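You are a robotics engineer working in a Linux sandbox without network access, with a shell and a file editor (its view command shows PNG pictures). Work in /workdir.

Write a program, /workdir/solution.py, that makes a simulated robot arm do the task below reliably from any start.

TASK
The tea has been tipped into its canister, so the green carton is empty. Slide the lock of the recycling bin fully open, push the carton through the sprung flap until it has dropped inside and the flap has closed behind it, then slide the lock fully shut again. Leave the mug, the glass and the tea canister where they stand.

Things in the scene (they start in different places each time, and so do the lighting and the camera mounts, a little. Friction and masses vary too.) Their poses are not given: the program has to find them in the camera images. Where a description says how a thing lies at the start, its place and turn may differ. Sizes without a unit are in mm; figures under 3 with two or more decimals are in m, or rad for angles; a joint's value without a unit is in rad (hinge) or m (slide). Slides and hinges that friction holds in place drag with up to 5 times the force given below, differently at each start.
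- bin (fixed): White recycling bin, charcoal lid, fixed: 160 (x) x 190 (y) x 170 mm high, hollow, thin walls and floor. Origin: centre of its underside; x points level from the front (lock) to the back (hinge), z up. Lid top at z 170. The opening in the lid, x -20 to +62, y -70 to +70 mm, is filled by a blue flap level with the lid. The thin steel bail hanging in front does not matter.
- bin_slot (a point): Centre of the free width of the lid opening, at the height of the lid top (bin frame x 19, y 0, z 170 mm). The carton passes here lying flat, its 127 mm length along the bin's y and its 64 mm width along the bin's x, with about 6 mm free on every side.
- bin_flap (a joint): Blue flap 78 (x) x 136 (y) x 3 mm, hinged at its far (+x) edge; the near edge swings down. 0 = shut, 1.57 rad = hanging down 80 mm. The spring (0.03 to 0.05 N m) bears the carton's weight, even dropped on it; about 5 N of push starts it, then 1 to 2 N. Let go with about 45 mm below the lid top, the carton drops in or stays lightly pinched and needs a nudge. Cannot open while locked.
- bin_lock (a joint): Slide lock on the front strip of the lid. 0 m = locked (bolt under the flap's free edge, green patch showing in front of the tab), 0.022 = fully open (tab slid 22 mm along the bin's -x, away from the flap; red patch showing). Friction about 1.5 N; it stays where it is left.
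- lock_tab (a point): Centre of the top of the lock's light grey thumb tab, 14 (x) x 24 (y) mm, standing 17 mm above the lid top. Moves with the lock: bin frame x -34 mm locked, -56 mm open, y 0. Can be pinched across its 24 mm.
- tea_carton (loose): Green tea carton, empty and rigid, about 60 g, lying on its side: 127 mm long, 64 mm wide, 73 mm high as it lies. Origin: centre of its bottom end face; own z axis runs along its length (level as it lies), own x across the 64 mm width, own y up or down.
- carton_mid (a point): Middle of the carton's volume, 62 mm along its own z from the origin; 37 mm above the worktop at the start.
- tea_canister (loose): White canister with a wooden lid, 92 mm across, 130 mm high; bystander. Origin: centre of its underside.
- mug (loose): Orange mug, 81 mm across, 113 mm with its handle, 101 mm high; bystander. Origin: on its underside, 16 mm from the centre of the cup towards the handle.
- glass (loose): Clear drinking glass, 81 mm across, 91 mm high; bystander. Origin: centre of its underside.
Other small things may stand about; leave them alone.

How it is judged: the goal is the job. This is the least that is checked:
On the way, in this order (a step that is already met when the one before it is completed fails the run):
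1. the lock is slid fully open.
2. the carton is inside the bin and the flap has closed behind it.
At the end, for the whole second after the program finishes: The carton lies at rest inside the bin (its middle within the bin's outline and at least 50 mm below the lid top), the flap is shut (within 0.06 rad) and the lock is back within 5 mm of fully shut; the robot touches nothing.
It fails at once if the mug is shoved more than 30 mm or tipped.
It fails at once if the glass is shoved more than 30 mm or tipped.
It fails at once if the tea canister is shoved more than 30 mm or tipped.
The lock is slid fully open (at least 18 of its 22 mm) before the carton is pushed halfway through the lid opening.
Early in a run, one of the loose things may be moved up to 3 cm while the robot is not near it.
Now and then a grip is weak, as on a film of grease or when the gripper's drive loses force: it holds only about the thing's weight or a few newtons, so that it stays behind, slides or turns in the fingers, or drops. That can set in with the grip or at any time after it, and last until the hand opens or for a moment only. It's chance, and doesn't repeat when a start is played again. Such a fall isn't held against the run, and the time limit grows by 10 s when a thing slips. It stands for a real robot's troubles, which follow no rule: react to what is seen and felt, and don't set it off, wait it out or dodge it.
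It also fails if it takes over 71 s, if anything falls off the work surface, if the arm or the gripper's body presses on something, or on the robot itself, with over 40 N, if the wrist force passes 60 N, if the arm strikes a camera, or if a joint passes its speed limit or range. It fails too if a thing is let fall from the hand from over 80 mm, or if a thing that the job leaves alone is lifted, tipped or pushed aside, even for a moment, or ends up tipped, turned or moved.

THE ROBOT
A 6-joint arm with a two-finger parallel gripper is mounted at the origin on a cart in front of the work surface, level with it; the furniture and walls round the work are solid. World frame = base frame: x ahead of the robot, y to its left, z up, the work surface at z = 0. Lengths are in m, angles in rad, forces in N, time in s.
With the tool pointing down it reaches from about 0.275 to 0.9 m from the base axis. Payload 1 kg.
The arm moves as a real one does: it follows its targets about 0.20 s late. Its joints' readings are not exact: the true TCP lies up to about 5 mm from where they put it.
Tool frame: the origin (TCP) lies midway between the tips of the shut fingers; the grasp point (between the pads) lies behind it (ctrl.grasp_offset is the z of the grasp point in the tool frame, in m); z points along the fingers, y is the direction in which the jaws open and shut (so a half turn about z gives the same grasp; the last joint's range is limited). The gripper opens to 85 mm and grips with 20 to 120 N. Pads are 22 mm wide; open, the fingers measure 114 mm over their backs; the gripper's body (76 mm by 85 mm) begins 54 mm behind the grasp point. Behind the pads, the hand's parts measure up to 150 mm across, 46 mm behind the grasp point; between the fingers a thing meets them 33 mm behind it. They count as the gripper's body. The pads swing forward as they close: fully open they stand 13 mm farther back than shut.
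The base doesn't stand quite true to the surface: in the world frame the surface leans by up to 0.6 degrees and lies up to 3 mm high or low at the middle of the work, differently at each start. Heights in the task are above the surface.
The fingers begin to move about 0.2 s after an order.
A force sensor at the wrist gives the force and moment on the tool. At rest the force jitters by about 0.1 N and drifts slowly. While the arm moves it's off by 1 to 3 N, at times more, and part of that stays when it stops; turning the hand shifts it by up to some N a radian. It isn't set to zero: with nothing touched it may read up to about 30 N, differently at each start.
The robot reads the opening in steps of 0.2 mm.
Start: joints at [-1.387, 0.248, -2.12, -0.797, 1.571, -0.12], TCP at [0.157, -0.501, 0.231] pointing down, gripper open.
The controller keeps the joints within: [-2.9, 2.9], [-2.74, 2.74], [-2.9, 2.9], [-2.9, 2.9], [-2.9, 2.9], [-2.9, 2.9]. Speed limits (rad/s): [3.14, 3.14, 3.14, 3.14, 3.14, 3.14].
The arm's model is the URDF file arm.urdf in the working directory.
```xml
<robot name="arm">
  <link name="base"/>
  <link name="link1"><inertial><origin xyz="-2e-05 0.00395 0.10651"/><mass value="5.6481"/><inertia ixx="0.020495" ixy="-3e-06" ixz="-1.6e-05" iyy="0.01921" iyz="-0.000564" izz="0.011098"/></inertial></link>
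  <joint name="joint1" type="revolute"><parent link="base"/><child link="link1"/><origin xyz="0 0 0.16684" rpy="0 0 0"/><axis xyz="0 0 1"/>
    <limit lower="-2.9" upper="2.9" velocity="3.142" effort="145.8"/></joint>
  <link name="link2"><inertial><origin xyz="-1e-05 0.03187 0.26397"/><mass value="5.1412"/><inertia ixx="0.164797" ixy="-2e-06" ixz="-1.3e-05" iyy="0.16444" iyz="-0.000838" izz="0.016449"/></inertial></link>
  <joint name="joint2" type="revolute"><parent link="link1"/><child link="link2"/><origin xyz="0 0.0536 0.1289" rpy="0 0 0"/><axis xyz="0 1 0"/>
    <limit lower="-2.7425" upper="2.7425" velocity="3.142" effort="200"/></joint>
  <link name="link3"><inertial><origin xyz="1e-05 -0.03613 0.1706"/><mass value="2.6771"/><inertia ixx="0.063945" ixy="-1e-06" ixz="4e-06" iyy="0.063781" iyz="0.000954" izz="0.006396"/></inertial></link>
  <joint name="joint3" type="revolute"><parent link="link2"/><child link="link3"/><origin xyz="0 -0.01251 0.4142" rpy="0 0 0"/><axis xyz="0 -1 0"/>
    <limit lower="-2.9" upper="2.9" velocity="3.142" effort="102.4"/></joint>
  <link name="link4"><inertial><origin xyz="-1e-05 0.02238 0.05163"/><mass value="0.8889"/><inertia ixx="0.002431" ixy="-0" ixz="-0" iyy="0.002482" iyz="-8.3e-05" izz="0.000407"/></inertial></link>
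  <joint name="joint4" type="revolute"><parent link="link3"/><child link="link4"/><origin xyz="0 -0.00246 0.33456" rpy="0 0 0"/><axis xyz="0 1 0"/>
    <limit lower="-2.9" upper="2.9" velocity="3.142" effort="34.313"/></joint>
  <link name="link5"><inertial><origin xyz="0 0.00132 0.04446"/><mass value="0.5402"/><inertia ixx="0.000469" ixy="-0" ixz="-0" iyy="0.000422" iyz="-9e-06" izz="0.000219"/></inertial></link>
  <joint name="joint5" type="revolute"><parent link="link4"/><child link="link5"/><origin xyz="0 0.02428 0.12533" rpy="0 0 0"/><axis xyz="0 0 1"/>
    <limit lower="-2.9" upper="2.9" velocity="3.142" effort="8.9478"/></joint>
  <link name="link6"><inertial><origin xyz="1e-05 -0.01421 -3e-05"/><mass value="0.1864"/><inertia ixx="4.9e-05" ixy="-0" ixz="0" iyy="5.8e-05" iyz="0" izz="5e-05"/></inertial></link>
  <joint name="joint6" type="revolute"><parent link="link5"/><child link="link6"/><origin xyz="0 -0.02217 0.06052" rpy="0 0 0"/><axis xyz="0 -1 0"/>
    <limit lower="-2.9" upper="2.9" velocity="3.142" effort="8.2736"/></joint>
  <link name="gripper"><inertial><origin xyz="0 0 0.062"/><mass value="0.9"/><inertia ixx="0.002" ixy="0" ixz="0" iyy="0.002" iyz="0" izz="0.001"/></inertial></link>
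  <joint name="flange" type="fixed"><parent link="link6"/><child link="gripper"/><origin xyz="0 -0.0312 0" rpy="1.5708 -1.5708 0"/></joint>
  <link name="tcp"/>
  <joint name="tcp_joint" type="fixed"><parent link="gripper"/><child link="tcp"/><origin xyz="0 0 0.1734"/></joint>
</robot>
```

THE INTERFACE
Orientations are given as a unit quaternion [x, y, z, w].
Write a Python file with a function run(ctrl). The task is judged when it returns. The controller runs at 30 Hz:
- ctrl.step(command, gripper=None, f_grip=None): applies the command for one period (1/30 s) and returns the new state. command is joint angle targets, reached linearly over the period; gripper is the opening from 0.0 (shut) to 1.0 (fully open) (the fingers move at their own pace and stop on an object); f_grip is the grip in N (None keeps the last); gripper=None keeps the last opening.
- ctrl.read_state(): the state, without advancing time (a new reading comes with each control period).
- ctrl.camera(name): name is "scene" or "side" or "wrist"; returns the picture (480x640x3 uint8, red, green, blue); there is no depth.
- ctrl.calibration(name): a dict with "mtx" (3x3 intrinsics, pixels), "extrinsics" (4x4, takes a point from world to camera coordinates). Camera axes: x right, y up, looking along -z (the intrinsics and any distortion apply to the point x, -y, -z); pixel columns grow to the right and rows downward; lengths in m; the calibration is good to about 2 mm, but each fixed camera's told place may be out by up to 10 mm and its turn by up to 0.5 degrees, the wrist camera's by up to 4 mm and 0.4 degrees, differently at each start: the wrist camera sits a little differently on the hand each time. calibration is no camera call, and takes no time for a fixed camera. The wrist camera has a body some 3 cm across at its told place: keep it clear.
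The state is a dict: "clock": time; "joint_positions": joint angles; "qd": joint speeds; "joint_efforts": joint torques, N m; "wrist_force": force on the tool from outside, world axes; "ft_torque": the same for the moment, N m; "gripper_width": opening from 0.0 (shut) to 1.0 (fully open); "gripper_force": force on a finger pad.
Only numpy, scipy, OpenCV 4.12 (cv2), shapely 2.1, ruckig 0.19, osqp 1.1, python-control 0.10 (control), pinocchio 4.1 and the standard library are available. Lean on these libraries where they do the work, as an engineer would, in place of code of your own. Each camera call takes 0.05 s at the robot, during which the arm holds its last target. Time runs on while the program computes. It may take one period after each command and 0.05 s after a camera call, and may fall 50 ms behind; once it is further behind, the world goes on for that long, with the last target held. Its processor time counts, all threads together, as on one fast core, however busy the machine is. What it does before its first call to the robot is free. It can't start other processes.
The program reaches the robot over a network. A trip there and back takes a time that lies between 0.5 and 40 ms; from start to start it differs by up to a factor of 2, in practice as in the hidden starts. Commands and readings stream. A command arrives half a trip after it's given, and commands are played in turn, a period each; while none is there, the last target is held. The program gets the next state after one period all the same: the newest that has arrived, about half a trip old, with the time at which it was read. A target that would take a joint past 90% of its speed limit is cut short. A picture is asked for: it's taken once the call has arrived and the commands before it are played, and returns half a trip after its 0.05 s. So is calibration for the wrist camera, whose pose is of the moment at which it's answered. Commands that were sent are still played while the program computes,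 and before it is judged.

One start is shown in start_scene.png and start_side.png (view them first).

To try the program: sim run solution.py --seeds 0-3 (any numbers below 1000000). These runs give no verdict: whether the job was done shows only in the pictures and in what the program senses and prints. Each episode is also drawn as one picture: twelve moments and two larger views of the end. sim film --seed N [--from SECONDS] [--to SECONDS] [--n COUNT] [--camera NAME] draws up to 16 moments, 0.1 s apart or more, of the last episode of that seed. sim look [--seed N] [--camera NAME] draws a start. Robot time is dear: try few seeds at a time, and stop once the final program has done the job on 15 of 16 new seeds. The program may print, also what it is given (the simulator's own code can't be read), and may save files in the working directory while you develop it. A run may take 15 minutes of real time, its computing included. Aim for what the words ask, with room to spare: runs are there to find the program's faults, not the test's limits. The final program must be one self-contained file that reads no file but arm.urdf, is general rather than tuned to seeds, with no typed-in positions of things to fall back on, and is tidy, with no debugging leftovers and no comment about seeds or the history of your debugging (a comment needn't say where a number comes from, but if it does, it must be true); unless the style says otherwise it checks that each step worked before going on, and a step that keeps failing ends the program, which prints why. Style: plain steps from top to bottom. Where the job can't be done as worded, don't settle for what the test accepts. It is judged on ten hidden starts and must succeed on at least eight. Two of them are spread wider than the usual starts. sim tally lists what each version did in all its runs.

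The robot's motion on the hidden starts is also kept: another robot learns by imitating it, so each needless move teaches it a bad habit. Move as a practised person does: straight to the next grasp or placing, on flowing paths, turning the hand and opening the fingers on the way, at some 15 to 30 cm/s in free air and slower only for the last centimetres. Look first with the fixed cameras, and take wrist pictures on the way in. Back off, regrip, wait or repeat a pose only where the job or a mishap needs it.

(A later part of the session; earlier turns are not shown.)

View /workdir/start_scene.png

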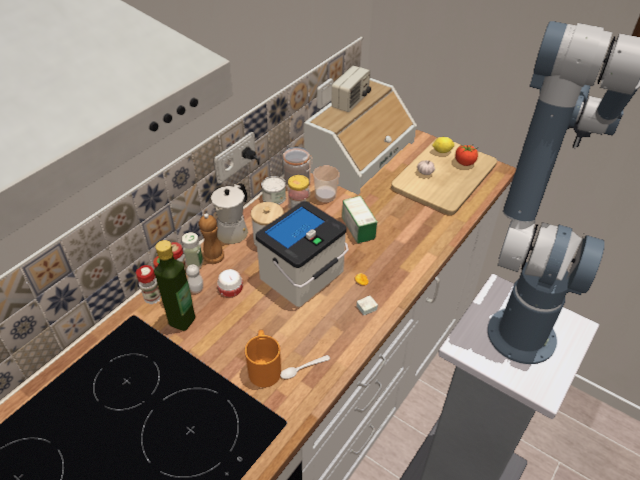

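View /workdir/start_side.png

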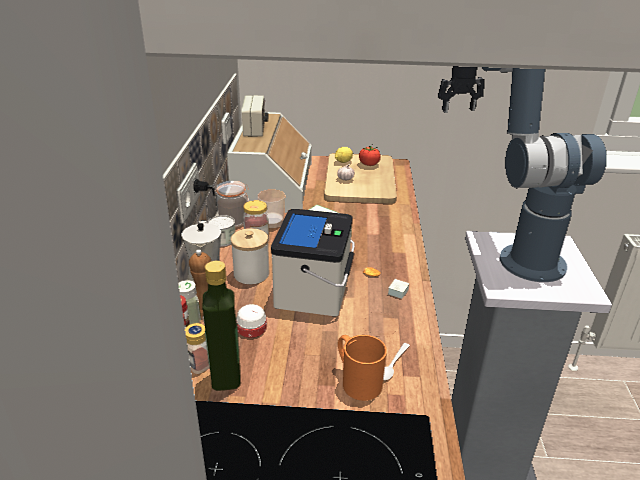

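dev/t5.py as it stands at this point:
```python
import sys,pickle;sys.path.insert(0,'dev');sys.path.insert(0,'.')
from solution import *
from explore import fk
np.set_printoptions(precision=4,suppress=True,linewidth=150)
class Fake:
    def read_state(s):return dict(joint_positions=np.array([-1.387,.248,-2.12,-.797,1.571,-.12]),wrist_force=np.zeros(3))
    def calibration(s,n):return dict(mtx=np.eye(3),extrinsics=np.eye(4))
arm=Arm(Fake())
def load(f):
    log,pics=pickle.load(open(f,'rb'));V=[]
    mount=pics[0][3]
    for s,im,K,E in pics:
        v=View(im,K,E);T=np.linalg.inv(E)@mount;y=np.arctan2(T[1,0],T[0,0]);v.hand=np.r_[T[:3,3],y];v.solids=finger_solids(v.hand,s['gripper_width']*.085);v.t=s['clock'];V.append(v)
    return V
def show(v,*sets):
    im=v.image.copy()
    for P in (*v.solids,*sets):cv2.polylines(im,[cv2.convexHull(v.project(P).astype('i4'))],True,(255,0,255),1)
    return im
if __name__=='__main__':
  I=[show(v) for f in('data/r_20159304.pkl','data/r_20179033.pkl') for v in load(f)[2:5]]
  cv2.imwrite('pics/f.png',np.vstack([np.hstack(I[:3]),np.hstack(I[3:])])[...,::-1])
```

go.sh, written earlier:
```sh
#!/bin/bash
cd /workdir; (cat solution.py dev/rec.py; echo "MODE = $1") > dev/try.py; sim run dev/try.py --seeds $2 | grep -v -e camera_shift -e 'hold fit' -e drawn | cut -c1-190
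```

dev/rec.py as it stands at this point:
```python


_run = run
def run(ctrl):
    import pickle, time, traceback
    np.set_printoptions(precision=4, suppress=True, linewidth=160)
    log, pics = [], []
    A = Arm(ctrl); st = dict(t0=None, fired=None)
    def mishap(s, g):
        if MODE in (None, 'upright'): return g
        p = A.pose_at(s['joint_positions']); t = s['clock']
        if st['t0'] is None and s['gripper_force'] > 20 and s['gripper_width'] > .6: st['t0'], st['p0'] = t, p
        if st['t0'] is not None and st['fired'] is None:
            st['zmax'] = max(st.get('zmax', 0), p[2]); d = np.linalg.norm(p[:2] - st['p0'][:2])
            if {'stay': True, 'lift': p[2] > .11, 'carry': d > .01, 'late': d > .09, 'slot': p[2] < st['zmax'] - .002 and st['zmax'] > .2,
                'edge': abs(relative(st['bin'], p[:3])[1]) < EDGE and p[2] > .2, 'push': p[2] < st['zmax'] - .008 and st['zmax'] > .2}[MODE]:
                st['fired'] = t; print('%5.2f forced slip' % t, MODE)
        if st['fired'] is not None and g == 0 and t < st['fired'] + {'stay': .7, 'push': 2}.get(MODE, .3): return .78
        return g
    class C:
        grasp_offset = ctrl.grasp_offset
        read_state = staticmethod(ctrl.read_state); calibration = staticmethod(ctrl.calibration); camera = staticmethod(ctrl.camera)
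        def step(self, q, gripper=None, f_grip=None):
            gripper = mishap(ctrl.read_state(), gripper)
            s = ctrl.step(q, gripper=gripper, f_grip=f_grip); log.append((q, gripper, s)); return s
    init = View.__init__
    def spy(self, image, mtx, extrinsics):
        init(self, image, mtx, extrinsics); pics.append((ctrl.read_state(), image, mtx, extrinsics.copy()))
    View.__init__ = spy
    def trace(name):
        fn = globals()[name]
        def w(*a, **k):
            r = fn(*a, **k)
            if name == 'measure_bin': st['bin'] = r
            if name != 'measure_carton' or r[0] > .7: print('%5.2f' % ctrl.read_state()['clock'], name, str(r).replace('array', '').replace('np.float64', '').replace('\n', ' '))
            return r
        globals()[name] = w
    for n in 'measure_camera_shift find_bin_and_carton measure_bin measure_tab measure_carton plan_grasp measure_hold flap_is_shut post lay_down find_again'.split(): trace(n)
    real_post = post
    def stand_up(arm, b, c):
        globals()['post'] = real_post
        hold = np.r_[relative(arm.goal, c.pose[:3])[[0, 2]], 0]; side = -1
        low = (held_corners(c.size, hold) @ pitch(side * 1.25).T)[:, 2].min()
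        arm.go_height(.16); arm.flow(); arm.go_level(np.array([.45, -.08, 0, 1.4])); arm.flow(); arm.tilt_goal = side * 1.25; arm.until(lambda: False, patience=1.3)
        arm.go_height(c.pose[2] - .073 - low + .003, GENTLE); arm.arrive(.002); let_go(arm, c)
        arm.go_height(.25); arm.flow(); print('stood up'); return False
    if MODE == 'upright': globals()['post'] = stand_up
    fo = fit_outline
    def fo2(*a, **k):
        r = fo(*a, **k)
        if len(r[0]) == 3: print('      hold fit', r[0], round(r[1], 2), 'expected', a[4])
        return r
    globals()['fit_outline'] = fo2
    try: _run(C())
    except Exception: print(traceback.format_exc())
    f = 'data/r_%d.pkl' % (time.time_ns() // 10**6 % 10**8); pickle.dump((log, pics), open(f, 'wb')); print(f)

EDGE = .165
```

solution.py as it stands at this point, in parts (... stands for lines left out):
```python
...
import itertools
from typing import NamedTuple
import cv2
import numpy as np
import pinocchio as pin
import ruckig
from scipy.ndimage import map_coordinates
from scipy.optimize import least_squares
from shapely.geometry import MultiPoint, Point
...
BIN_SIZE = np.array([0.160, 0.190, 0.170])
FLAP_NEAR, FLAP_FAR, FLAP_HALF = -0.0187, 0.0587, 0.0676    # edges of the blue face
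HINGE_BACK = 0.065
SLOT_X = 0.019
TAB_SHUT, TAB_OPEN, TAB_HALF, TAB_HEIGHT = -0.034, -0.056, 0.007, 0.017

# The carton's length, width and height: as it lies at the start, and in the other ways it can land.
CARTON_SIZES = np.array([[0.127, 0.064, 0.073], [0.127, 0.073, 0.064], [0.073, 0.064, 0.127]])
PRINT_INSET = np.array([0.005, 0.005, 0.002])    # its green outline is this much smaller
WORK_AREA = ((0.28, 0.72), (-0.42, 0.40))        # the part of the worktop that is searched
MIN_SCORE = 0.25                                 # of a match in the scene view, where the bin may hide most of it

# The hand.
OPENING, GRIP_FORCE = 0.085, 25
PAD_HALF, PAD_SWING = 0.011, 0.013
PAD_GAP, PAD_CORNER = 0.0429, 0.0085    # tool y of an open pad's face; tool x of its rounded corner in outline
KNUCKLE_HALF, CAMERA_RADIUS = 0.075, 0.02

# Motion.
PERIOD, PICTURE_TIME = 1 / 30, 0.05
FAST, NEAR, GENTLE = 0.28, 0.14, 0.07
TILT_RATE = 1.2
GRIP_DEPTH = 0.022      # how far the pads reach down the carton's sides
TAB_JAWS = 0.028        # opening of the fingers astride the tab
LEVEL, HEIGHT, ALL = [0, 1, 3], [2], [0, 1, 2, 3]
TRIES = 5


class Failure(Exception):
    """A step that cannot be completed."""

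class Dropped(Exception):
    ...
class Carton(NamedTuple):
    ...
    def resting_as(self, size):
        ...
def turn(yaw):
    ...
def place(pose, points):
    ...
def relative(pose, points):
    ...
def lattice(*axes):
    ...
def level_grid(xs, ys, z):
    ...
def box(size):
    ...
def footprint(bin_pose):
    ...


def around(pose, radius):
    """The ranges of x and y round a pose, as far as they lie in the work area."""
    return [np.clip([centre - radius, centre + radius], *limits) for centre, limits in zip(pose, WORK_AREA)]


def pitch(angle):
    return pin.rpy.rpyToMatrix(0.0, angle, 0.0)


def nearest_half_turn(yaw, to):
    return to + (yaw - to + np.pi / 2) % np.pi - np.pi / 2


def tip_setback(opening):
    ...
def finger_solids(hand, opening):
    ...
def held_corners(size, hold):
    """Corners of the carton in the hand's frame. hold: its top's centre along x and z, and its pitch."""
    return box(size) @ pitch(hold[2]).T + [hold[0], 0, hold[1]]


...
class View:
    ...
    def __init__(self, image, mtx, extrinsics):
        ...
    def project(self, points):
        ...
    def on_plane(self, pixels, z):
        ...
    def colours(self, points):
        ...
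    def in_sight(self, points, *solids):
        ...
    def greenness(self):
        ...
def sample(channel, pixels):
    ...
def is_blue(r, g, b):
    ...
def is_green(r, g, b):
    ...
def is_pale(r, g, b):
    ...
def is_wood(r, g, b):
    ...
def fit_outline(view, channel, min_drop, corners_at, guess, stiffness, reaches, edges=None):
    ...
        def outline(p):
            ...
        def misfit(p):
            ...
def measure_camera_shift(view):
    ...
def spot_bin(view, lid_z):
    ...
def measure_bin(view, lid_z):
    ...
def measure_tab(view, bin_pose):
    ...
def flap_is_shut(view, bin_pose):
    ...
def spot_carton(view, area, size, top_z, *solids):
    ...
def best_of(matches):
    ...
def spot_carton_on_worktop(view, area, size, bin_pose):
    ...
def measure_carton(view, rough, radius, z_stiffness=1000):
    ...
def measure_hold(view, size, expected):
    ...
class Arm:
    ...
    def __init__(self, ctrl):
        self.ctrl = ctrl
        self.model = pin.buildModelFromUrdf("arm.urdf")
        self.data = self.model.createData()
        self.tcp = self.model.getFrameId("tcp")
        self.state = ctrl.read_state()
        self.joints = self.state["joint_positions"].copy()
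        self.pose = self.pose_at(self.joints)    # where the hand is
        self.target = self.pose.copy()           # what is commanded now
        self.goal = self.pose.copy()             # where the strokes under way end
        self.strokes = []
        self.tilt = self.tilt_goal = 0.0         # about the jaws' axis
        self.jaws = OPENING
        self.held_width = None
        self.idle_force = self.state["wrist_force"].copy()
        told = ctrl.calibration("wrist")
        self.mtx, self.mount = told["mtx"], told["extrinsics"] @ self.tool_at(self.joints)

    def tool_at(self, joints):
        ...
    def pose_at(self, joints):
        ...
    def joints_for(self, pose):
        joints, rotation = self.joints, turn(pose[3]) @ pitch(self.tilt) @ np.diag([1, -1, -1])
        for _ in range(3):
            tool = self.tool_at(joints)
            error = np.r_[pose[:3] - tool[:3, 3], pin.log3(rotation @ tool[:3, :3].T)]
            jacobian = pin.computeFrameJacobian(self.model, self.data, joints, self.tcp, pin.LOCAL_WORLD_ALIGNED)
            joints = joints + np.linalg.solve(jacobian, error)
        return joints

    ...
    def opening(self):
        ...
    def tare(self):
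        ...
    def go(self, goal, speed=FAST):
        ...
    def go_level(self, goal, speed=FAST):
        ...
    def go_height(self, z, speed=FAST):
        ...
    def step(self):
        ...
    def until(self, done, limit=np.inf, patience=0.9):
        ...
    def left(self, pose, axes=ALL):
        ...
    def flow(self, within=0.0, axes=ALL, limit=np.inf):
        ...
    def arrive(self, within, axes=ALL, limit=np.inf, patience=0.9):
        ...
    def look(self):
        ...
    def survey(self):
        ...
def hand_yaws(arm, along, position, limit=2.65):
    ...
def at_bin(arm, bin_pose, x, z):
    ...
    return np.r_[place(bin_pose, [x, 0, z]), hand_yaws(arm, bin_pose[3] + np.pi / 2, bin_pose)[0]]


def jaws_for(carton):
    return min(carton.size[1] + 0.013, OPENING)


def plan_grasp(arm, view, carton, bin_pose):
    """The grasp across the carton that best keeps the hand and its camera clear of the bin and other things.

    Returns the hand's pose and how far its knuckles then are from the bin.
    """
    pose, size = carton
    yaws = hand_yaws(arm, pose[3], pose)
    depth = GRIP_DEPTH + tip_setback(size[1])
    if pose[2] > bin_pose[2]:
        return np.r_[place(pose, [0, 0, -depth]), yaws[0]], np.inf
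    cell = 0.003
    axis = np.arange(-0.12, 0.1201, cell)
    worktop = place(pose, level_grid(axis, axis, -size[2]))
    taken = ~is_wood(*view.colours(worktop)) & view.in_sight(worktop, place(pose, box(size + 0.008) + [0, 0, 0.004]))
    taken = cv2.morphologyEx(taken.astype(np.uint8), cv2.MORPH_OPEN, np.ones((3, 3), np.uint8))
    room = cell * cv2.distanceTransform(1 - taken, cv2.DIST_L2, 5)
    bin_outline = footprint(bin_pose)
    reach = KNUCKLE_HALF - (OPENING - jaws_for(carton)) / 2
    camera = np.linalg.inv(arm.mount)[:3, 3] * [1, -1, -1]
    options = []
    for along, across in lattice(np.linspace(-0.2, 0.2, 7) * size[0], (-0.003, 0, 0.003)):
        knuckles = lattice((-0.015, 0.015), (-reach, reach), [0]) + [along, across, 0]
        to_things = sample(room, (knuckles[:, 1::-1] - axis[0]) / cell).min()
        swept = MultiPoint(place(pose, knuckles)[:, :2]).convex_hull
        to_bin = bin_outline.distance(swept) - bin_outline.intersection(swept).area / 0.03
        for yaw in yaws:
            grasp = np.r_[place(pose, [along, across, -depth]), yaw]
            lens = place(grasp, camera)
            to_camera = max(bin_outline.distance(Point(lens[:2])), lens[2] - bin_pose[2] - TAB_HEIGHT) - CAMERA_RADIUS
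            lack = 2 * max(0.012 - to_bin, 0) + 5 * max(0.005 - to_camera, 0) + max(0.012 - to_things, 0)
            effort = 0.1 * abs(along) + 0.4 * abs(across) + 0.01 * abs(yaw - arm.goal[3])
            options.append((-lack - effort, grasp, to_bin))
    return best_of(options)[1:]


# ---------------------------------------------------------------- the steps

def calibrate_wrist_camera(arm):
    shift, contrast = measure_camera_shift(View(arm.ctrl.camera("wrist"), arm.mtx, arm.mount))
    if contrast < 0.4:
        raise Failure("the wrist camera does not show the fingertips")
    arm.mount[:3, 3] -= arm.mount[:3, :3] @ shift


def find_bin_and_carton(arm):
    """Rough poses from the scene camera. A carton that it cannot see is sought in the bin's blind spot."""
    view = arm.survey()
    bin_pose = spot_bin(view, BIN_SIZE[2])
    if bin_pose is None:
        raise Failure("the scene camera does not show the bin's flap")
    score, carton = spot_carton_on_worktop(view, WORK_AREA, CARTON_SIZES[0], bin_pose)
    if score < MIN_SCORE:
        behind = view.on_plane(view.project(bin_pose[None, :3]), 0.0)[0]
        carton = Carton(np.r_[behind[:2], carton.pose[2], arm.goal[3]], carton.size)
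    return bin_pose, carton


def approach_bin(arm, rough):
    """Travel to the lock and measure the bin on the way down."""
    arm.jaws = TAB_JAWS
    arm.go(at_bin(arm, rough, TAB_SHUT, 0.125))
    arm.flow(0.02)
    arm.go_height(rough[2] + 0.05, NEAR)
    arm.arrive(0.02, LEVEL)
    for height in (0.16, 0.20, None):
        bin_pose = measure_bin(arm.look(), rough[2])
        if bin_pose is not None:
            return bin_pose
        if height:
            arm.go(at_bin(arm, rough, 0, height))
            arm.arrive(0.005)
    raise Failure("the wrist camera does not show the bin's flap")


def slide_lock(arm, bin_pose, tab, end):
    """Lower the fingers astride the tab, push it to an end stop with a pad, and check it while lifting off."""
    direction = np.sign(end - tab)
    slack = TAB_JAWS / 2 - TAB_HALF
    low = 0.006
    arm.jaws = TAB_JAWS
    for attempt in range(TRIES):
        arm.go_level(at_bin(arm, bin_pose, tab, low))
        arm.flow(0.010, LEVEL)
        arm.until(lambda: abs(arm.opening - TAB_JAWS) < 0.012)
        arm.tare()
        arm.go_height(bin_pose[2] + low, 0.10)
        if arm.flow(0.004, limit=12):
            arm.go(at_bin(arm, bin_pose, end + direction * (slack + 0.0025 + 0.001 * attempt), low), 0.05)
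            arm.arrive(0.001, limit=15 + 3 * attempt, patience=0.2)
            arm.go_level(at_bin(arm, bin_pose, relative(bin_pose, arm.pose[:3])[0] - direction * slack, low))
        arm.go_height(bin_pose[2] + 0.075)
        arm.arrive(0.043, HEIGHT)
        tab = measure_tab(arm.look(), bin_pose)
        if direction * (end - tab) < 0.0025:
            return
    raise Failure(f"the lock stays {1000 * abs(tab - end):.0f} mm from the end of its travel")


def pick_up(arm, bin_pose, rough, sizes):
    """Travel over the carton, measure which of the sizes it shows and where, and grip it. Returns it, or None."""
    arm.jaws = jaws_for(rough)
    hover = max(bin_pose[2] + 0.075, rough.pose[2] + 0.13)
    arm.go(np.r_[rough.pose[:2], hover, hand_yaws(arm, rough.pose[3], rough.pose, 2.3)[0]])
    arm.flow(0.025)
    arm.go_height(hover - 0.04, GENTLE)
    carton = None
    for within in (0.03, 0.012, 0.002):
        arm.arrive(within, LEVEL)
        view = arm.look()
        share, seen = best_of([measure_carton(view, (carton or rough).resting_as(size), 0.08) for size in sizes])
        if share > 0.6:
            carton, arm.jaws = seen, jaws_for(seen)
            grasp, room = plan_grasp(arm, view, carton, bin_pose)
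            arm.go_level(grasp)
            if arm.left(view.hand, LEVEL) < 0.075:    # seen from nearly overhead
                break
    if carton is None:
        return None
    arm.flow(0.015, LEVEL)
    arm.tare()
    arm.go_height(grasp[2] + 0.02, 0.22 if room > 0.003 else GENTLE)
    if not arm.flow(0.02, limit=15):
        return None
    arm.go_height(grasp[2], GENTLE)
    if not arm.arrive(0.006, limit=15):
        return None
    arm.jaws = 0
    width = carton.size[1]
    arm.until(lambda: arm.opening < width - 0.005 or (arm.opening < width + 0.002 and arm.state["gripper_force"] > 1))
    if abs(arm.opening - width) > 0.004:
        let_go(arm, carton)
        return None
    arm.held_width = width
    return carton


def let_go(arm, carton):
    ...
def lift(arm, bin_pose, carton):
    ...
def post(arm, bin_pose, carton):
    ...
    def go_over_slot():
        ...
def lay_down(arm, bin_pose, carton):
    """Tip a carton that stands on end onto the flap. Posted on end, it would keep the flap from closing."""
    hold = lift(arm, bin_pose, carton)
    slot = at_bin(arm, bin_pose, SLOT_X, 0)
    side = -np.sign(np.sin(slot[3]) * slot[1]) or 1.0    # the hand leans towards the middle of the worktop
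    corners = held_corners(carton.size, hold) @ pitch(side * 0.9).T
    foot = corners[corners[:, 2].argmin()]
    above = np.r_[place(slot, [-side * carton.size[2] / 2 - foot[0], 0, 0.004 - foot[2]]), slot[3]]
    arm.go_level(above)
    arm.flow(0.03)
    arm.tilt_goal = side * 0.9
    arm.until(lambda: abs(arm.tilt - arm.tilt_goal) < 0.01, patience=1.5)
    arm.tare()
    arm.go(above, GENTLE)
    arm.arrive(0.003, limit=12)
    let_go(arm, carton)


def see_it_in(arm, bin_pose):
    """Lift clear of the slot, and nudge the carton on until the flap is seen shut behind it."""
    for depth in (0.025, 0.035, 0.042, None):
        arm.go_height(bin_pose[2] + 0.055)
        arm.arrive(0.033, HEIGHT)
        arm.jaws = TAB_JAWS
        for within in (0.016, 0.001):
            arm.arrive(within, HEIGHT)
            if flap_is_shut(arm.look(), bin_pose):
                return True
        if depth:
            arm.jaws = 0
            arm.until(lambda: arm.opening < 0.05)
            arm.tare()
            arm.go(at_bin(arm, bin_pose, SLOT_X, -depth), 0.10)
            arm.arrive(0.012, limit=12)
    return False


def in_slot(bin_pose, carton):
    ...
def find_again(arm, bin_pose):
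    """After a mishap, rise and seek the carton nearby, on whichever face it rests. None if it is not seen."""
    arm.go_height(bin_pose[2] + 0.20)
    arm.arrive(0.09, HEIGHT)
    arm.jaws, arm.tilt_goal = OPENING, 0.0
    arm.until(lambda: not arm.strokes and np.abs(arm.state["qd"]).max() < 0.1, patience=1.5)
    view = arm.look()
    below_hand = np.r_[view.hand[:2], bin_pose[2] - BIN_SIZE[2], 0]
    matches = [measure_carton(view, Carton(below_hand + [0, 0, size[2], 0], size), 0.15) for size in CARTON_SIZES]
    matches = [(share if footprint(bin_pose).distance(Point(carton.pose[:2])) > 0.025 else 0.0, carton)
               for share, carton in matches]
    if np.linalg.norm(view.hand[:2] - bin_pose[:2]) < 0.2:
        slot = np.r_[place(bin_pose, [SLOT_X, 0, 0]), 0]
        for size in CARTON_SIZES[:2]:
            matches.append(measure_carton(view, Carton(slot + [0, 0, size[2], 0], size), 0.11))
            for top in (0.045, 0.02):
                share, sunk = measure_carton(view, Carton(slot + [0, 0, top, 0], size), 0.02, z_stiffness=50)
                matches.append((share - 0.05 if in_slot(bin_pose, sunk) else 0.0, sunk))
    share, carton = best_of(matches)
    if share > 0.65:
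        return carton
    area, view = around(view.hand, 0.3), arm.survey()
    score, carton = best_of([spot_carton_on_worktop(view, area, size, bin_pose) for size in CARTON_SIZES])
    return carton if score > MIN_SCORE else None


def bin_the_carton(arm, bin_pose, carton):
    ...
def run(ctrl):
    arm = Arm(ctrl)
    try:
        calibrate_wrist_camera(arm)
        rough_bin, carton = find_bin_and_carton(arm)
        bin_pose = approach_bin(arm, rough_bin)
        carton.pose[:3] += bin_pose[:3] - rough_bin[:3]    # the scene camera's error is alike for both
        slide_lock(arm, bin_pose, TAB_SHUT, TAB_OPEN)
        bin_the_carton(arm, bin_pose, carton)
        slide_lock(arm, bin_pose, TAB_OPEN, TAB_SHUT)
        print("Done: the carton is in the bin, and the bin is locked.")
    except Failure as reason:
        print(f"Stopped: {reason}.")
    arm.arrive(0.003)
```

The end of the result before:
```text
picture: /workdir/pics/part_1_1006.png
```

```bash
cd /workdir; dev/go.sh None 1006
```

View /workdir/pics/part_1_1006.png

```text
seed 1006: ran (26.86 s, 1.74 s of it while the program computed)
  peaks (forces smoothed over 0.04 s; joint_speed as a share of its limit): {'wrist_N': 23.15, 'joint_speed': 0.52}
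  printed:
     0.16 find_bin_and_carton (([ 0.5675,  0.0762,  0.17  , -0.2426]), Carton(pose=([ 0.6823, -0.082 ,  0.073 , -1.2669]), size=([0.127, 0.064, 0.073])))
     3.12 measure_bin [ 0.5714  0.066   0.1704 -0.2488]
     5.40 measure_tab -0.056499999999999995
     8.31 measure_carton ((1.0), Carton(pose=([ 0.5725, -0.0848,  0.0805,  2.8797]), size=([0.127, 0.064, 0.073])))
     8.58 find_again Carton(pose=([ 0.5725, -0.0848,  0.0805,  2.8797]), size=([0.127, 0.064, 0.073]))
     9.57 measure_carton ((0.9333333333333333), Carton(pose=([ 0.5709, -0.0838,  0.0768,  2.8842]), size=([0.127, 0.064, 0.073])))
     9.70 plan_grasp (([ 0.5702, -0.0867,  0.0489, -0.2573]), -0.01765012297888425)
    12.82 measure_carton ((0.8833333333333333), Carton(pose=([ 0.5702, -0.0835,  0.0777,  2.884 ]), size=([0.127, 0.064, 0.073])))
    13.06 find_again Carton(pose=([ 0.5702, -0.0835,  0.0777,  2.884 ]), size=([0.127, 0.064, 0.073]))
    13.74 measure_carton ((0.825), Carton(pose=([ 0.5702, -0.0835,  0.0774,  2.8826]), size=([0.127, 0.064, 0.073])))
    13.88 plan_grasp (([ 0.5695, -0.0864,  0.0495, -0.259 ]), -0.017762902738160967)
    17.00 measure_carton ((0.775), Carton(pose=([ 0.57  , -0.0836,  0.0774,  2.8833]), size=([0.127, 0.064, 0.073])))
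    17.21 find_again Carton(pose=([ 0.57  , -0.0836,  0.0774,  2.8833]), size=([0.127, 0.064, 0.073]))
    17.89 measure_carton ((0.8416666666666667), Carton(pose=([ 0.5701, -0.0835,  0.0771,  2.8826]), size=([0.127, 0.064, 0.073])))
    18.01 plan_grasp (([ 0.5693, -0.0864,  0.0492, -0.259 ]), -0.01777277027631342)
    21.13 measure_carton ((0.8583333333333333), Carton(pose=([ 0.5703, -0.0836,  0.0784,  2.8842]), size=([0.127, 0.064, 0.073])))
    21.36 find_again Carton(pose=([ 0.5703, -0.0836,  0.0784,  2.8842]), size=([0.127, 0.064, 0.073]))
    22.04 measure_carton ((0.875), Carton(pose=([ 0.5703, -0.0836,  0.0776,  2.8833]), size=([0.127, 0.064, 0.073])))
    22.18 plan_grasp (([ 0.5695, -0.0865,  0.0498, -0.2583]), -0.017742186640830545)
    25.30 measure_carton ((0.7916666666666666), Carton(pose=([ 0.5699, -0.0836,  0.0772,  2.8832]), size=([0.127, 0.064, 0.073])))
    25.52 find_again Carton(pose=([ 0.5699, -0.0836,  0.0772,  2.8832]), size=([0.127, 0.064, 0.073]))
    Stopped: the carton is not in the bin after 5 tries.
    data/r_22319189.pkl
1 run
```

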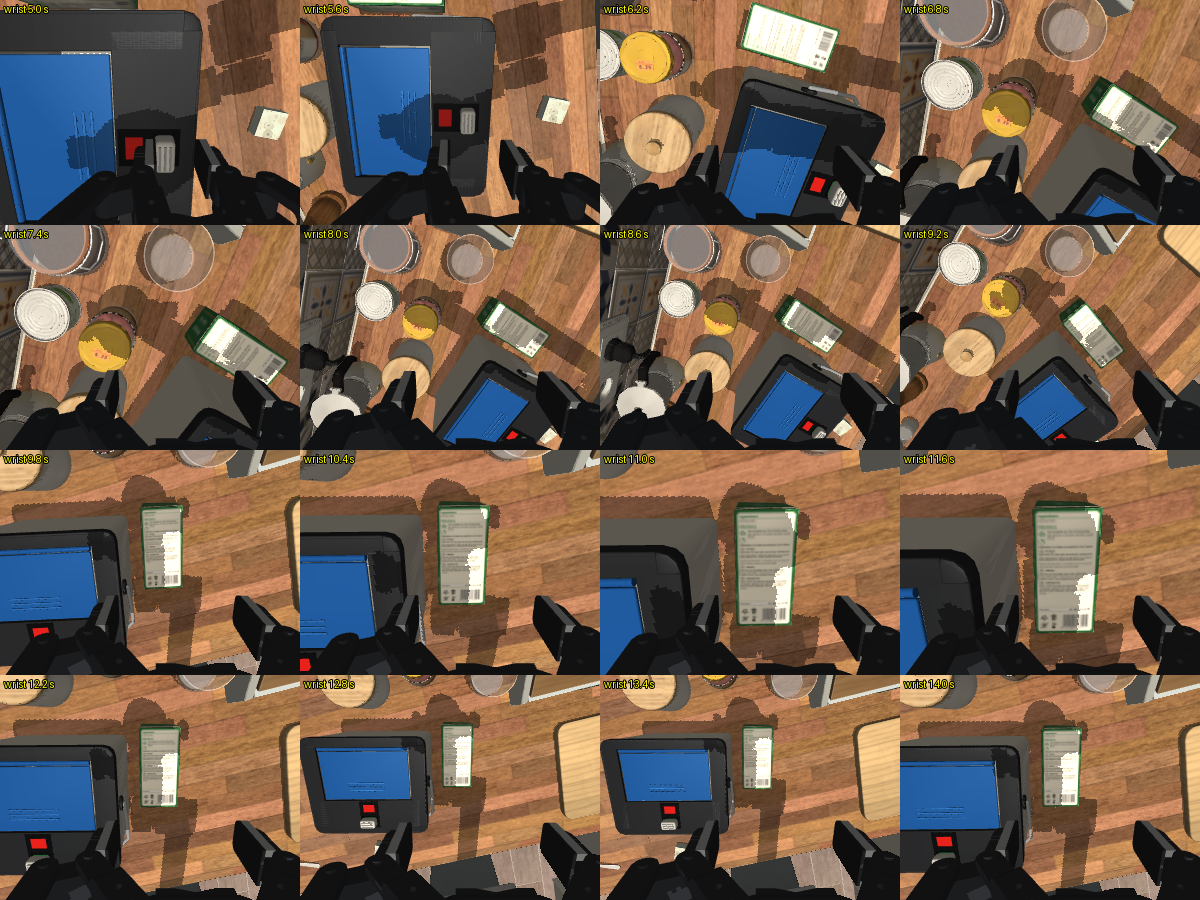

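```bash
cd /workdir; python3 - <<'E'
s=open('solution.py').read()
def rep(a,b):
    global s
    assert s.count(a)==1,a
    s=s.replace(a,b)
def between(a,b,new):
    global s
    i=s.index(a);j=s.index(b,i);s=s[:i]+new+s[j:]
rep('''def pitch(angle):
    return pin.rpy.rpyToMatrix(0.0, angle, 0.0)
''','''def tilted(roll, pitch):
    return pin.rpy.rpyToMatrix(float(roll), float(pitch), 0.0)
''')
rep("pitch(hold[2]).T","tilted(0, hold[2]).T")
rep("pitch(self.tilt)","tilted(*self.tilt)")
rep("        self.tilt = self.tilt_goal = 0.0         # about the jaws' axis\n","        self.tilt = np.zeros(2)                  # roll and pitch away from pointing down\n        self.tilt_goal = (0, 0)\n")
rep("OPENING, 0.0\n","OPENING, (0, 0)\n")
rep("@ pitch(side * 0.9).T","@ tilted(0, side * TIP_ANGLE).T")
rep('''    arm.tilt_goal = side * 0.9
    arm.until(lambda: abs(arm.tilt - arm.tilt_goal) < 0.01, patience=1.5)
''','''    arm.tilt_goal = (0, side * TIP_ANGLE)
    arm.until(lambda: np.allclose(arm.tilt, arm.tilt_goal), patience=1.5)
''')
rep("TILT_RATE = 1.2\n","TILT_RATE = 1.2\nLEAN_ANGLE = 0.45       # of the hand, to reach a carton close beside the bin\nTIP_ANGLE = 0.9         # of a carton on end, to make it fall on its side\n")
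rep('''MIN_SCORE = 0.25                                 # of a match in the scene view, where the bin may hide most of it''',
'''MIN_SCORE, CLEAR_SCORE = 0.25, 0.8               # of a match: mostly hidden, and in full view''')
rep('''def plan_grasp(''','''def knuckle_corners(hand, opening):
    reach = KNUCKLE_HALF - (OPENING - opening) / 2
    return place(hand, lattice((-0.015, 0.015), (-reach, reach), [0]))


def knuckle_room(bin_outline, hand, opening):
    """Gap between the upright hand's knuckles and the bin; negative if they would meet."""
    knuckles = MultiPoint(knuckle_corners(hand, opening)[:, :2]).convex_hull
    return bin_outline.distance(knuckles) - bin_outline.intersection(knuckles).area / 0.03


def plan_grasp(''')
between('def plan_grasp(','    pose, size = carton','''def plan_grasp(arm, view, carton, bin_pose):
    """The grasp across the carton that best keeps the hand and its camera clear of the bin and other things.

    Returns the hand's pose, and whether the hand can come straight down to it.
    """
''')
rep("yaws[0]], np.inf","yaws[0]], True")
between("    reach = KNUCKLE_HALF - (OPENING - jaws_for","# ---------------------------------------------------------------- the steps",'''    camera = np.linalg.inv(arm.mount)[:3, 3] * [1, -1, -1]
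    options = []
    for along, across, yaw in lattice(np.linspace(-0.2, 0.2, 7) * size[0], (-0.003, 0, 0.003), yaws):
        grasp = np.r_[place(pose, [along, across, -depth]), yaw]
        knuckles, lens = relative(pose, knuckle_corners(grasp, jaws_for(carton))), place(grasp, camera)
        to_things = sample(room, (knuckles[:, 1::-1] - axis[0]) / cell).min()
        to_bin = knuckle_room(bin_outline, grasp, jaws_for(carton))
        to_camera = max(bin_outline.distance(Point(lens[:2])), lens[2] - bin_pose[2] - TAB_HEIGHT) - CAMERA_RADIUS
        lack = 2 * max(0.012 - to_bin, 0) + 5 * max(0.005 - to_camera, 0) + max(0.012 - to_things, 0)
        effort = 0.1 * abs(along) + 0.4 * abs(across) + 0.01 * abs(yaw - arm.goal[3])
        options.append((-lack - effort, grasp, to_bin > 0.002))
    return best_of(options)[1:]


''')
between('def find_bin_and_carton','def slide_lock','''def find_bin_and_carton(arm):
    """From the scene camera: the bin's rough pose, the score of the carton's match, and the rough carton.

    A carton that cannot be seen is taken to lie in the blind spot behind the bin.
    """
    view = arm.survey()
    bin_pose = spot_bin(view, BIN_SIZE[2])
    if bin_pose is None:
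        raise Failure("the scene camera does not show the bin's flap")
    score, carton = spot_carton_on_worktop(view, WORK_AREA, CARTON_SIZES[0], bin_pose)
    if score < MIN_SCORE:
        behind = view.on_plane(view.project(bin_pose[None, :3]), carton.size[2] / 2)[0]
        score, carton = MIN_SCORE, Carton(np.r_[behind[:2], carton.pose[2], arm.goal[3]], carton.size)
    return bin_pose, score, carton


def approach_bin(arm, rough, look_beside):
    """Travel to the lock and measure the bin on the way down.

    Returns its pose and, if asked for, a view of the worktop beside it taken in passing.
    """
    arm.jaws = TAB_JAWS
    arm.go(at_bin(arm, rough, TAB_SHUT, 0.125))
    arm.arrive(0.14, LEVEL)
    beside = arm.look() if look_beside else None
    arm.flow(0.02)
    arm.go_height(rough[2] + 0.05, NEAR)
    arm.arrive(0.02, LEVEL)
    for height in (0.16, 0.20, None):
        bin_pose = measure_bin(arm.look(), rough[2])
        if bin_pose is not None:
            return bin_pose, beside
        if height:
            arm.go(at_bin(arm, rough, 0, height))
            arm.arrive(0.005)
    raise Failure("the wrist camera does not show the bin's flap")


''')
rep('''def pick_up(''','''def reach_straight(arm, grasp):
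    """Bring the open fingers down round the carton. Returns whether they got there."""
    arm.flow(0.015, LEVEL)
    arm.tare()
    arm.go_height(grasp[2] + 0.02, 0.22)
    if not arm.flow(0.02, limit=15):
        return False
    arm.go_height(grasp[2], GENTLE)
    return arm.arrive(0.006, limit=15)


def reach_leaning(arm, grasp, carton, bin_pose):
    """Lean away from the bin, dip a fingertip between it and the carton, and draw the carton clear.

    The hand ends upright with the open fingers round the carton. Returns whether it got there.
    """
    side = np.sign(relative(grasp, bin_pose[:3])[1])
    lean = (side * LEAN_ANGLE, 0)
    top_edge = relative(grasp, carton.pose[:3]) * [0, 1, 1] + [0, side * carton.size[1] / 2, 0]
    edge_to_tcp = tilted(*lean) @ [0, side * (0.003 - OPENING / 2), -0.01 - PAD_SWING]
    entry = np.r_[place(grasp, top_edge + edge_to_tcp), grasp[3]]
    clear = grasp.copy()
    while knuckle_room(footprint(bin_pose), clear, OPENING) < 0.005:
        clear[:3] = place(clear, [0, -side * 0.002, 0])
    arm.jaws, arm.tilt_goal = OPENING, lean
    arm.go_level(entry)
    arm.flow(0.003, LEVEL)
    arm.tare()
    arm.go_height(entry[2], 0.09)
    if not arm.flow(0.002, limit=12):
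        return False
    arm.go(clear, GENTLE)
    if not arm.flow(0.008, limit=15):
        return False
    arm.tilt_goal = (0, 0)
    return arm.until(lambda: np.allclose(arm.tilt, 0), limit=15)


def pick_up(''')
rep("grasp, room = plan_grasp","grasp, straight = plan_grasp")
between('''    arm.flow(0.015, LEVEL)
    arm.tare()
    arm.go_height(grasp[2] + 0.02, 0.22 if''','''    arm.jaws = 0
    width''','''    if not (reach_straight(arm, grasp) if straight else reach_leaning(arm, grasp, carton, bin_pose)):
        return None
''')
rep('''        rough_bin, carton = find_bin_and_carton(arm)
        bin_pose = approach_bin(arm, rough_bin)
''','''        rough_bin, score, carton = find_bin_and_carton(arm)
        bin_pose, beside = approach_bin(arm, rough_bin, look_beside=score < CLEAR_SCORE)
''')
rep('''TAB_SHUT, TAB_OPEN)
        bin_the''','''TAB_SHUT, TAB_OPEN)
        if beside is not None:
            in_passing = spot_carton_on_worktop(beside, around(bin_pose, 0.25), carton.size, bin_pose)
            _, carton = best_of([(score, carton), in_passing])
        bin_the''')
open('solution.py','w').write(s)
s=open('dev/rec.py').read()
s=s.replace("post lay_down","post spot_carton_on_worktop reach_leaning lay_down").replace("pitch(side * 1.25)","tilted(0, side * 1.25)").replace("arm.tilt_goal = side * 1.25","arm.tilt_goal = (0, side * 1.25)")
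open('dev/rec.py','w').write(s)
E
python3 -m pyflakes solution.py; dev/go.sh None 1006,21,49
```

```text
seed 1006: ran (19.42 s, 0.23 s of it while the program computed)
  peaks (forces smoothed over 0.04 s; joint_speed as a share of its limit): {'wrist_N': 21.1, 'joint_speed': 0.64}
  printed:
     0.23 spot_carton_on_worktop (np.float32(0.19677258), Carton(pose=([ 0.575 , -0.09  ,  0.073 ,  2.7925]), size=([0.127, 0.064, 0.073])))
     0.23 find_bin_and_carton (([ 0.5675,  0.0762,  0.17  , -0.2426]), 0.25, Carton(pose=([ 0.6577, -0.048 ,  0.073 , -1.2669]), size=([0.127, 0.064, 0.073])))
     3.23 measure_bin [ 0.5715  0.0661  0.1705 -0.2485]
     5.52 measure_tab -0.056499999999999995
     5.58 spot_carton_on_worktop (np.float32(1.0930779), Carton(pose=([ 0.5665, -0.0889,  0.0735,  2.9671]), size=([0.127, 0.064, 0.073])))
     6.93 measure_carton ((1.0), Carton(pose=([ 0.5687, -0.0835,  0.0736,  2.895 ]), size=([0.127, 0.064, 0.073])))
     6.98 plan_grasp (([ 0.5679, -0.0864,  0.0457, -0.2466]), False)
    10.25 reach_leaning True
    12.57 measure_hold [-0.0011  0.0235 -0.0426]
    14.12 measure_hold [-0.0006  0.0241 -0.0344]
    14.38 post True
    15.07 flap_is_shut True
    17.76 measure_tab -0.033499999999999974
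    Done: the carton is in the bin, and the bin is locked.
    data/r_22468708.pkl
seed 21: ran (17.01 s, 0.22 s of it while the program computed)
  peaks (forces smoothed over 0.04 s; joint_speed as a share of its limit): {'wrist_N': 21.55, 'joint_speed': 0.29}
  printed:
     0.23 spot_carton_on_worktop (np.float32(0.5963316), Carton(pose=([0.635 , 0.015 , 0.073 , 2.2689]), size=([0.127, 0.064, 0.073])))
     0.23 find_bin_and_carton (([0.4834, 0.0882, 0.17  , 0.184 ]), np.float32(0.5963316), Carton(pose=([0.635 , 0.015 , 0.073 , 2.2689]), size=([0.127, 0.064, 0.073])))
     3.07 measure_bin [0.4786 0.091  0.1722 0.1671]
     5.15 measure_tab -0.056999999999999995
     5.20 spot_carton_on_worktop (np.float32(0.9586237), Carton(pose=([ 0.62  , -0.039 ,  0.0752,  0.8727]), size=([0.127, 0.064, 0.073])))
     6.45 measure_carton ((0.95), Carton(pose=([ 0.6377, -0.0617,  0.0818,  0.8532]), size=([0.127, 0.064, 0.073])))
     6.50 plan_grasp (([ 0.6377, -0.0617,  0.0539, -2.2884]), True)
    10.22 measure_hold [-0.0026  0.0182 -0.039 ]
    11.78 measure_hold [-0.0027  0.0183 -0.0379]
    12.04 post True
    12.72 flap_is_shut True
    15.38 measure_tab -0.034999999999999976
    Done: the carton is in the bin, and the bin is locked.
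    data/r_22468341.pkl
seed 49: ran (23.49 s, 0.42 s of it while the program computed)
  peaks (forces smoothed over 0.04 s; joint_speed as a share of its limit): {'wrist_N': 31.12, 'joint_speed': 0.63}
  printed:
     0.16 spot_carton_on_worktop (np.float32(0.47884756), Carton(pose=([ 0.555 , -0.07  ,  0.073 ,  0.1745]), size=([0.127, 0.064, 0.073])))
     0.16 find_bin_and_carton (([0.5665, 0.1047, 0.17  , 0.1236]), np.float32(0.47884756), Carton(pose=([ 0.555 , -0.07  ,  0.073 ,  0.1745]), size=([0.127, 0.064, 0.073])))
     3.23 measure_bin [0.5714 0.0896 0.1715 0.1113]
     5.58 measure_tab -0.057499999999999996
     5.63 spot_carton_on_worktop (np.float32(1.0278716), Carton(pose=([ 0.5614, -0.0704,  0.0745,  0.1745]), size=([0.127, 0.064, 0.073])))
     6.95 measure_carton ((0.85), Carton(pose=([ 0.5622, -0.0697,  0.0766,  0.1705]), size=([0.127, 0.064, 0.073])))
     6.95 plan_grasp (([ 0.5377, -0.077 ,  0.0488,  0.1705]), False)
    10.08 reach_leaning False
    11.90 measure_carton ((1.0), Carton(pose=([ 0.5669, -0.0777,  0.0773,  0.193 ]), size=([0.127, 0.064, 0.073])))
    12.10 find_again Carton(pose=([ 0.5669, -0.0777,  0.0773,  0.193 ]), size=([0.127, 0.064, 0.073]))
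    12.79 measure_carton ((1.0), Carton(pose=([ 0.5679, -0.077 ,  0.0731,  0.1931]), size=([0.127, 0.064, 0.073])))
    12.92 plan_grasp (([ 0.5435, -0.0848,  0.0452,  0.1931]), True)
    16.70 measure_hold [ 0.0248  0.0231 -0.003 ]
    18.25 measure_hold [ 0.0248  0.0232 -0.0004]
    18.52 post True
    19.20 flap_is_shut True
    21.86 measure_tab -0.035499999999999976
    Done: the carton is in the bin, and the bin is locked.
    data/r_22494392.pkl
3 run
```

```bash
cd /workdir; sim film --seed 1006 --from 8.4 --to 11 --n 12 --camera wrist; sim film --seed 49 --from 8.4 --to 11 --n 12 --camera wrist; python3 - <<'E'
import sys;sys.path.insert(0,'dev')
from t5 import *
for f,b in(('data/r_22494392.pkl',[0.5714,0.0896,0.1715,0.1113]),('data/r_22468708.pkl',[0.5715,0.0661,0.1705,-0.2485])):
  log,_=pickle.load(open(f,'rb'));b=np.array(b);F0=[s for _,_,s in log if s['clock']>7.5][0]['wrist_force'];print()
  for q,g,s in log[::2]:
      T=fk(s['joint_positions'])
      if 8.7<s['clock']<10.9:print(round(s['clock'],2),(relative(b,T[:3,3])*1e3).round(1),round(np.arccos(-T[2,2]),2),((s['wrist_force']-F0)@turn(b[3])).round(1),round(s['gripper_width']*85,1),round(s['gripper_force'],1))
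import cv2
cv2.imwrite('pics/f.png',np.vstack([cv2.imread(sorted(__import__('glob').glob(f'pics/part_*_{s}.png'))[-1]) for s in (1006,49)]))
E
```

View /workdir/pics/f.png

```text
picture: /workdir/pics/part_2_1006.png
picture: /workdir/pics/part_3_49.png

8.72 [ -52.3 -152.5  -62.5] 0.45 [ 0.   0.6 -0.1] 85.0 0.0
8.78 [ -52.3 -152.5  -68.5] 0.45 [-0.3  0.6  0.2] 85.0 0.0
8.85 [ -52.3 -152.5  -74.5] 0.45 [-0.2  0.8  0.3] 85.0 0.0
8.92 [ -52.3 -152.5  -80.5] 0.45 [-0.   1.   0.3] 85.0 0.0
8.98 [ -52.3 -152.5  -86.5] 0.45 [ 0.3  0.5 -0. ] 85.0 0.0
9.05 [ -52.3 -152.5  -92.5] 0.45 [-0.6  0.7  0.3] 85.0 0.0
9.12 [ -52.3 -152.5  -98.5] 0.45 [0.1 0.7 0.5] 85.0 0.0
9.18 [ -52.3 -152.5 -104.5] 0.45 [0.3 0.1 0.3] 85.0 0.0
9.25 [ -52.3 -152.5 -110.5] 0.45 [0.6 0.3 0.1] 85.0 0.0
9.32 [ -52.4 -152.5 -116.5] 0.45 [-0.3  0.8  0.1] 85.0 0.0
9.38 [ -52.5 -152.4 -122.3] 0.45 [0.3 0.6 0.2] 85.0 0.0
9.45 [ -52.9 -152.3 -127.1] 0.45 [ 0.4  0.9 -0.1] 85.0 0.0
9.52 [ -53.  -152.4 -130. ] 0.45 [ 0.2  0.8 -0.2] 85.0 0.0
9.58 [ -53.5 -153.1 -131.1] 0.45 [ 0.1  0.9 -0.2] 85.0 0.0
9.65 [ -53.4 -155.3 -130.9] 0.45 [-0.6  1.  -0.3] 85.0 0.0
9.72 [ -52.3 -159.  -130. ] 0.45 [0.3 0.7 0.3] 85.0 0.0
9.78 [ -53.  -163.2 -129.9] 0.45 [-0.4 -0.  -0.6] 85.0 0.1
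9.85 [ -53.2 -168.3 -128.6] 0.42 [-0.8  1.  -0.6] 85.0 0.1
9.92 [ -51.4 -174.5 -126. ] 0.37 [-0.4 -0.9  0.9] 85.0 0.0
9.98 [ -50.7 -176.5 -124.7] 0.31 [-3.1  0.1  6.8] 85.0 4.0
10.05 [ -49.5 -178.4 -122.3] 0.24 [-6.6 -0.2 12.8] 85.0 6.5
10.12 [ -47.7 -179.4 -119.5] 0.16 [-9.  -0.3 20.6] 85.0 10.2
10.18 [ -45.8 -179.  -117.2] 0.09 [-12.2   1.1  30.2] 85.0 14.8
10.25 [ -44.6 -180.3 -115.4] 0.05 [-11.6   0.   28.5] 85.0 14.1
10.32 [ -44.2 -181.4 -114.2] 0.03 [-10.9   0.7  24.5] 85.0 12.2
10.38 [ -44.6 -181.5 -113.5] 0.02 [-3.9  0.5 14.7] 85.0 7.6
10.45 [ -46.7 -181.3 -111.9] 0.01 [ 0.3  0.  -1.2] 85.0 0.0
10.52 [ -48.8 -180.7 -105.8] 0.01 [-0.8  0.5 -1.6] 85.0 0.0
10.58 [ -48.3 -180.9  -93.5] 0.01 [-0.4  0.9 -0.7] 85.0 0.0
10.65 [ -49.3 -180.6  -79.4] 0.01 [-0.6  0.9 -0.4] 85.0 0.0
10.72 [ -49.6 -180.4  -63.1] 0.01 [-0.8  0.4 -0.1] 85.0 0.0
10.78 [ -49.  -180.7  -44.9] 0.0 [0.4 0.5 0.9] 85.0 0.0
10.85 [ -48.8 -180.8  -26.6] 0.0 [1.  0.4 0.5] 85.0 0.0

8.72 [  34.3 -139.3  -68.5] 0.45 [-0.1  0.7 -0.1] 85.0 0.0
8.78 [  34.3 -139.3  -74.5] 0.45 [-0.2  0.3 -0.1] 85.0 0.0
8.85 [  34.3 -139.3  -80.5] 0.45 [ 0.1  0.5 -0.3] 85.0 0.0
8.92 [  34.3 -139.3  -86.5] 0.45 [-0.8  0.9  0.2] 85.0 0.0
8.98 [  34.3 -139.3  -92.5] 0.45 [-0.2  1.1 -0.3] 85.0 0.0
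9.05 [  34.3 -139.3  -98.5] 0.45 [-0.2  1.5 -0.4] 85.0 0.0
9.12 [  34.2 -139.3 -104.6] 0.45 [ 0.   0.2 -0.4] 85.0 0.0
9.18 [  33.9 -139.2 -110.7] 0.45 [-0.1  0.5 -0.3] 85.0 0.0
9.25 [  33.4 -139.1 -116.9] 0.45 [-0.3  0.8  0.2] 85.0 0.0
9.32 [  32.7 -139.  -123.2] 0.45 [-0.1  0.5 -0.5] 85.0 0.0
9.38 [  32.  -138.9 -128.7] 0.45 [ 0.2  1.  -0.5] 85.0 0.0
9.45 [  32.3 -139.  -132. ] 0.45 [ 0.2  0.8 -0.5] 85.0 0.0
9.52 [  32.9 -139.7 -133.3] 0.45 [-0.1  1.  -0.3] 85.0 0.0
9.58 [  33.6 -141.7 -133.3] 0.45 [-0.3  1.4 -0.4] 85.0 0.0
9.65 [  34.7 -144.9 -132.8] 0.45 [ 0.4  0.9 -0. ] 85.0 0.0
9.72 [  34.1 -148.3 -133. ] 0.45 [-0.   1.8 -0.4] 85.0 0.3
9.78 [  33.7 -152.6 -132.3] 0.45 [ 0.2  1.5 -0.6] 85.0 0.1
9.85 [  33.9 -157.1 -130.8] 0.45 [-0.3  0.4 -0.2] 85.0 0.1
9.92 [  34.2 -161.7 -129.3] 0.45 [ 0.1  1.6 -0.3] 85.0 0.1
9.98 [  34.  -167.8 -128.5] 0.43 [ 0.2  0.1 -0.7] 85.0 0.0
10.05 [  34.2 -172.8 -127.5] 0.4 [-0.7  0.8  0.1] 85.0 0.5
10.12 [  35.6 -176.8 -126. ] 0.34 [ 0.  -0.4  0.6] 85.0 0.3
10.18 [  35.6 -178.1 -125.6] 0.27 [0.2 0.8 0.7] 85.0 0.3
10.25 [  35.1 -179.  -126. ] 0.2 [-0.3  0.  -0.5] 85.0 0.0
10.32 [  34.8 -178.6 -126.1] 0.13 [0.4 0.7 0.2] 85.0 0.0
10.38 [  34.9 -177.1 -125.7] 0.08 [ 0.2  1.6 -0.1] 85.0 0.0
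10.45 [  35.1 -177.5 -125.2] 0.04 [ 0.1  0.9 -0.1] 85.0 0.0
10.52 [  35.3 -177.9 -124.8] 0.02 [-0.1  1.1  0. ] 77.4 0.0
10.58 [  35.3 -178.  -124.4] 0.01 [-0.1  0.8  0.4] 68.4 0.1
10.65 [  35.5 -178.2 -123.9] 0.01 [ 0.3  0.3 -0.6] 63.1 29.0
10.72 [  35.4 -178.1 -124. ] 0.0 [0.4 0.7 0.7] 63.1 29.2
10.78 [  35.3 -177.9 -123.9] 0.0 [0.8 0.3 1.9] 63.1 29.4
10.85 [  34.7 -177.6 -123.9] 0.0 [ 0.7  0.3 -0.3] 63.1 29.1
```

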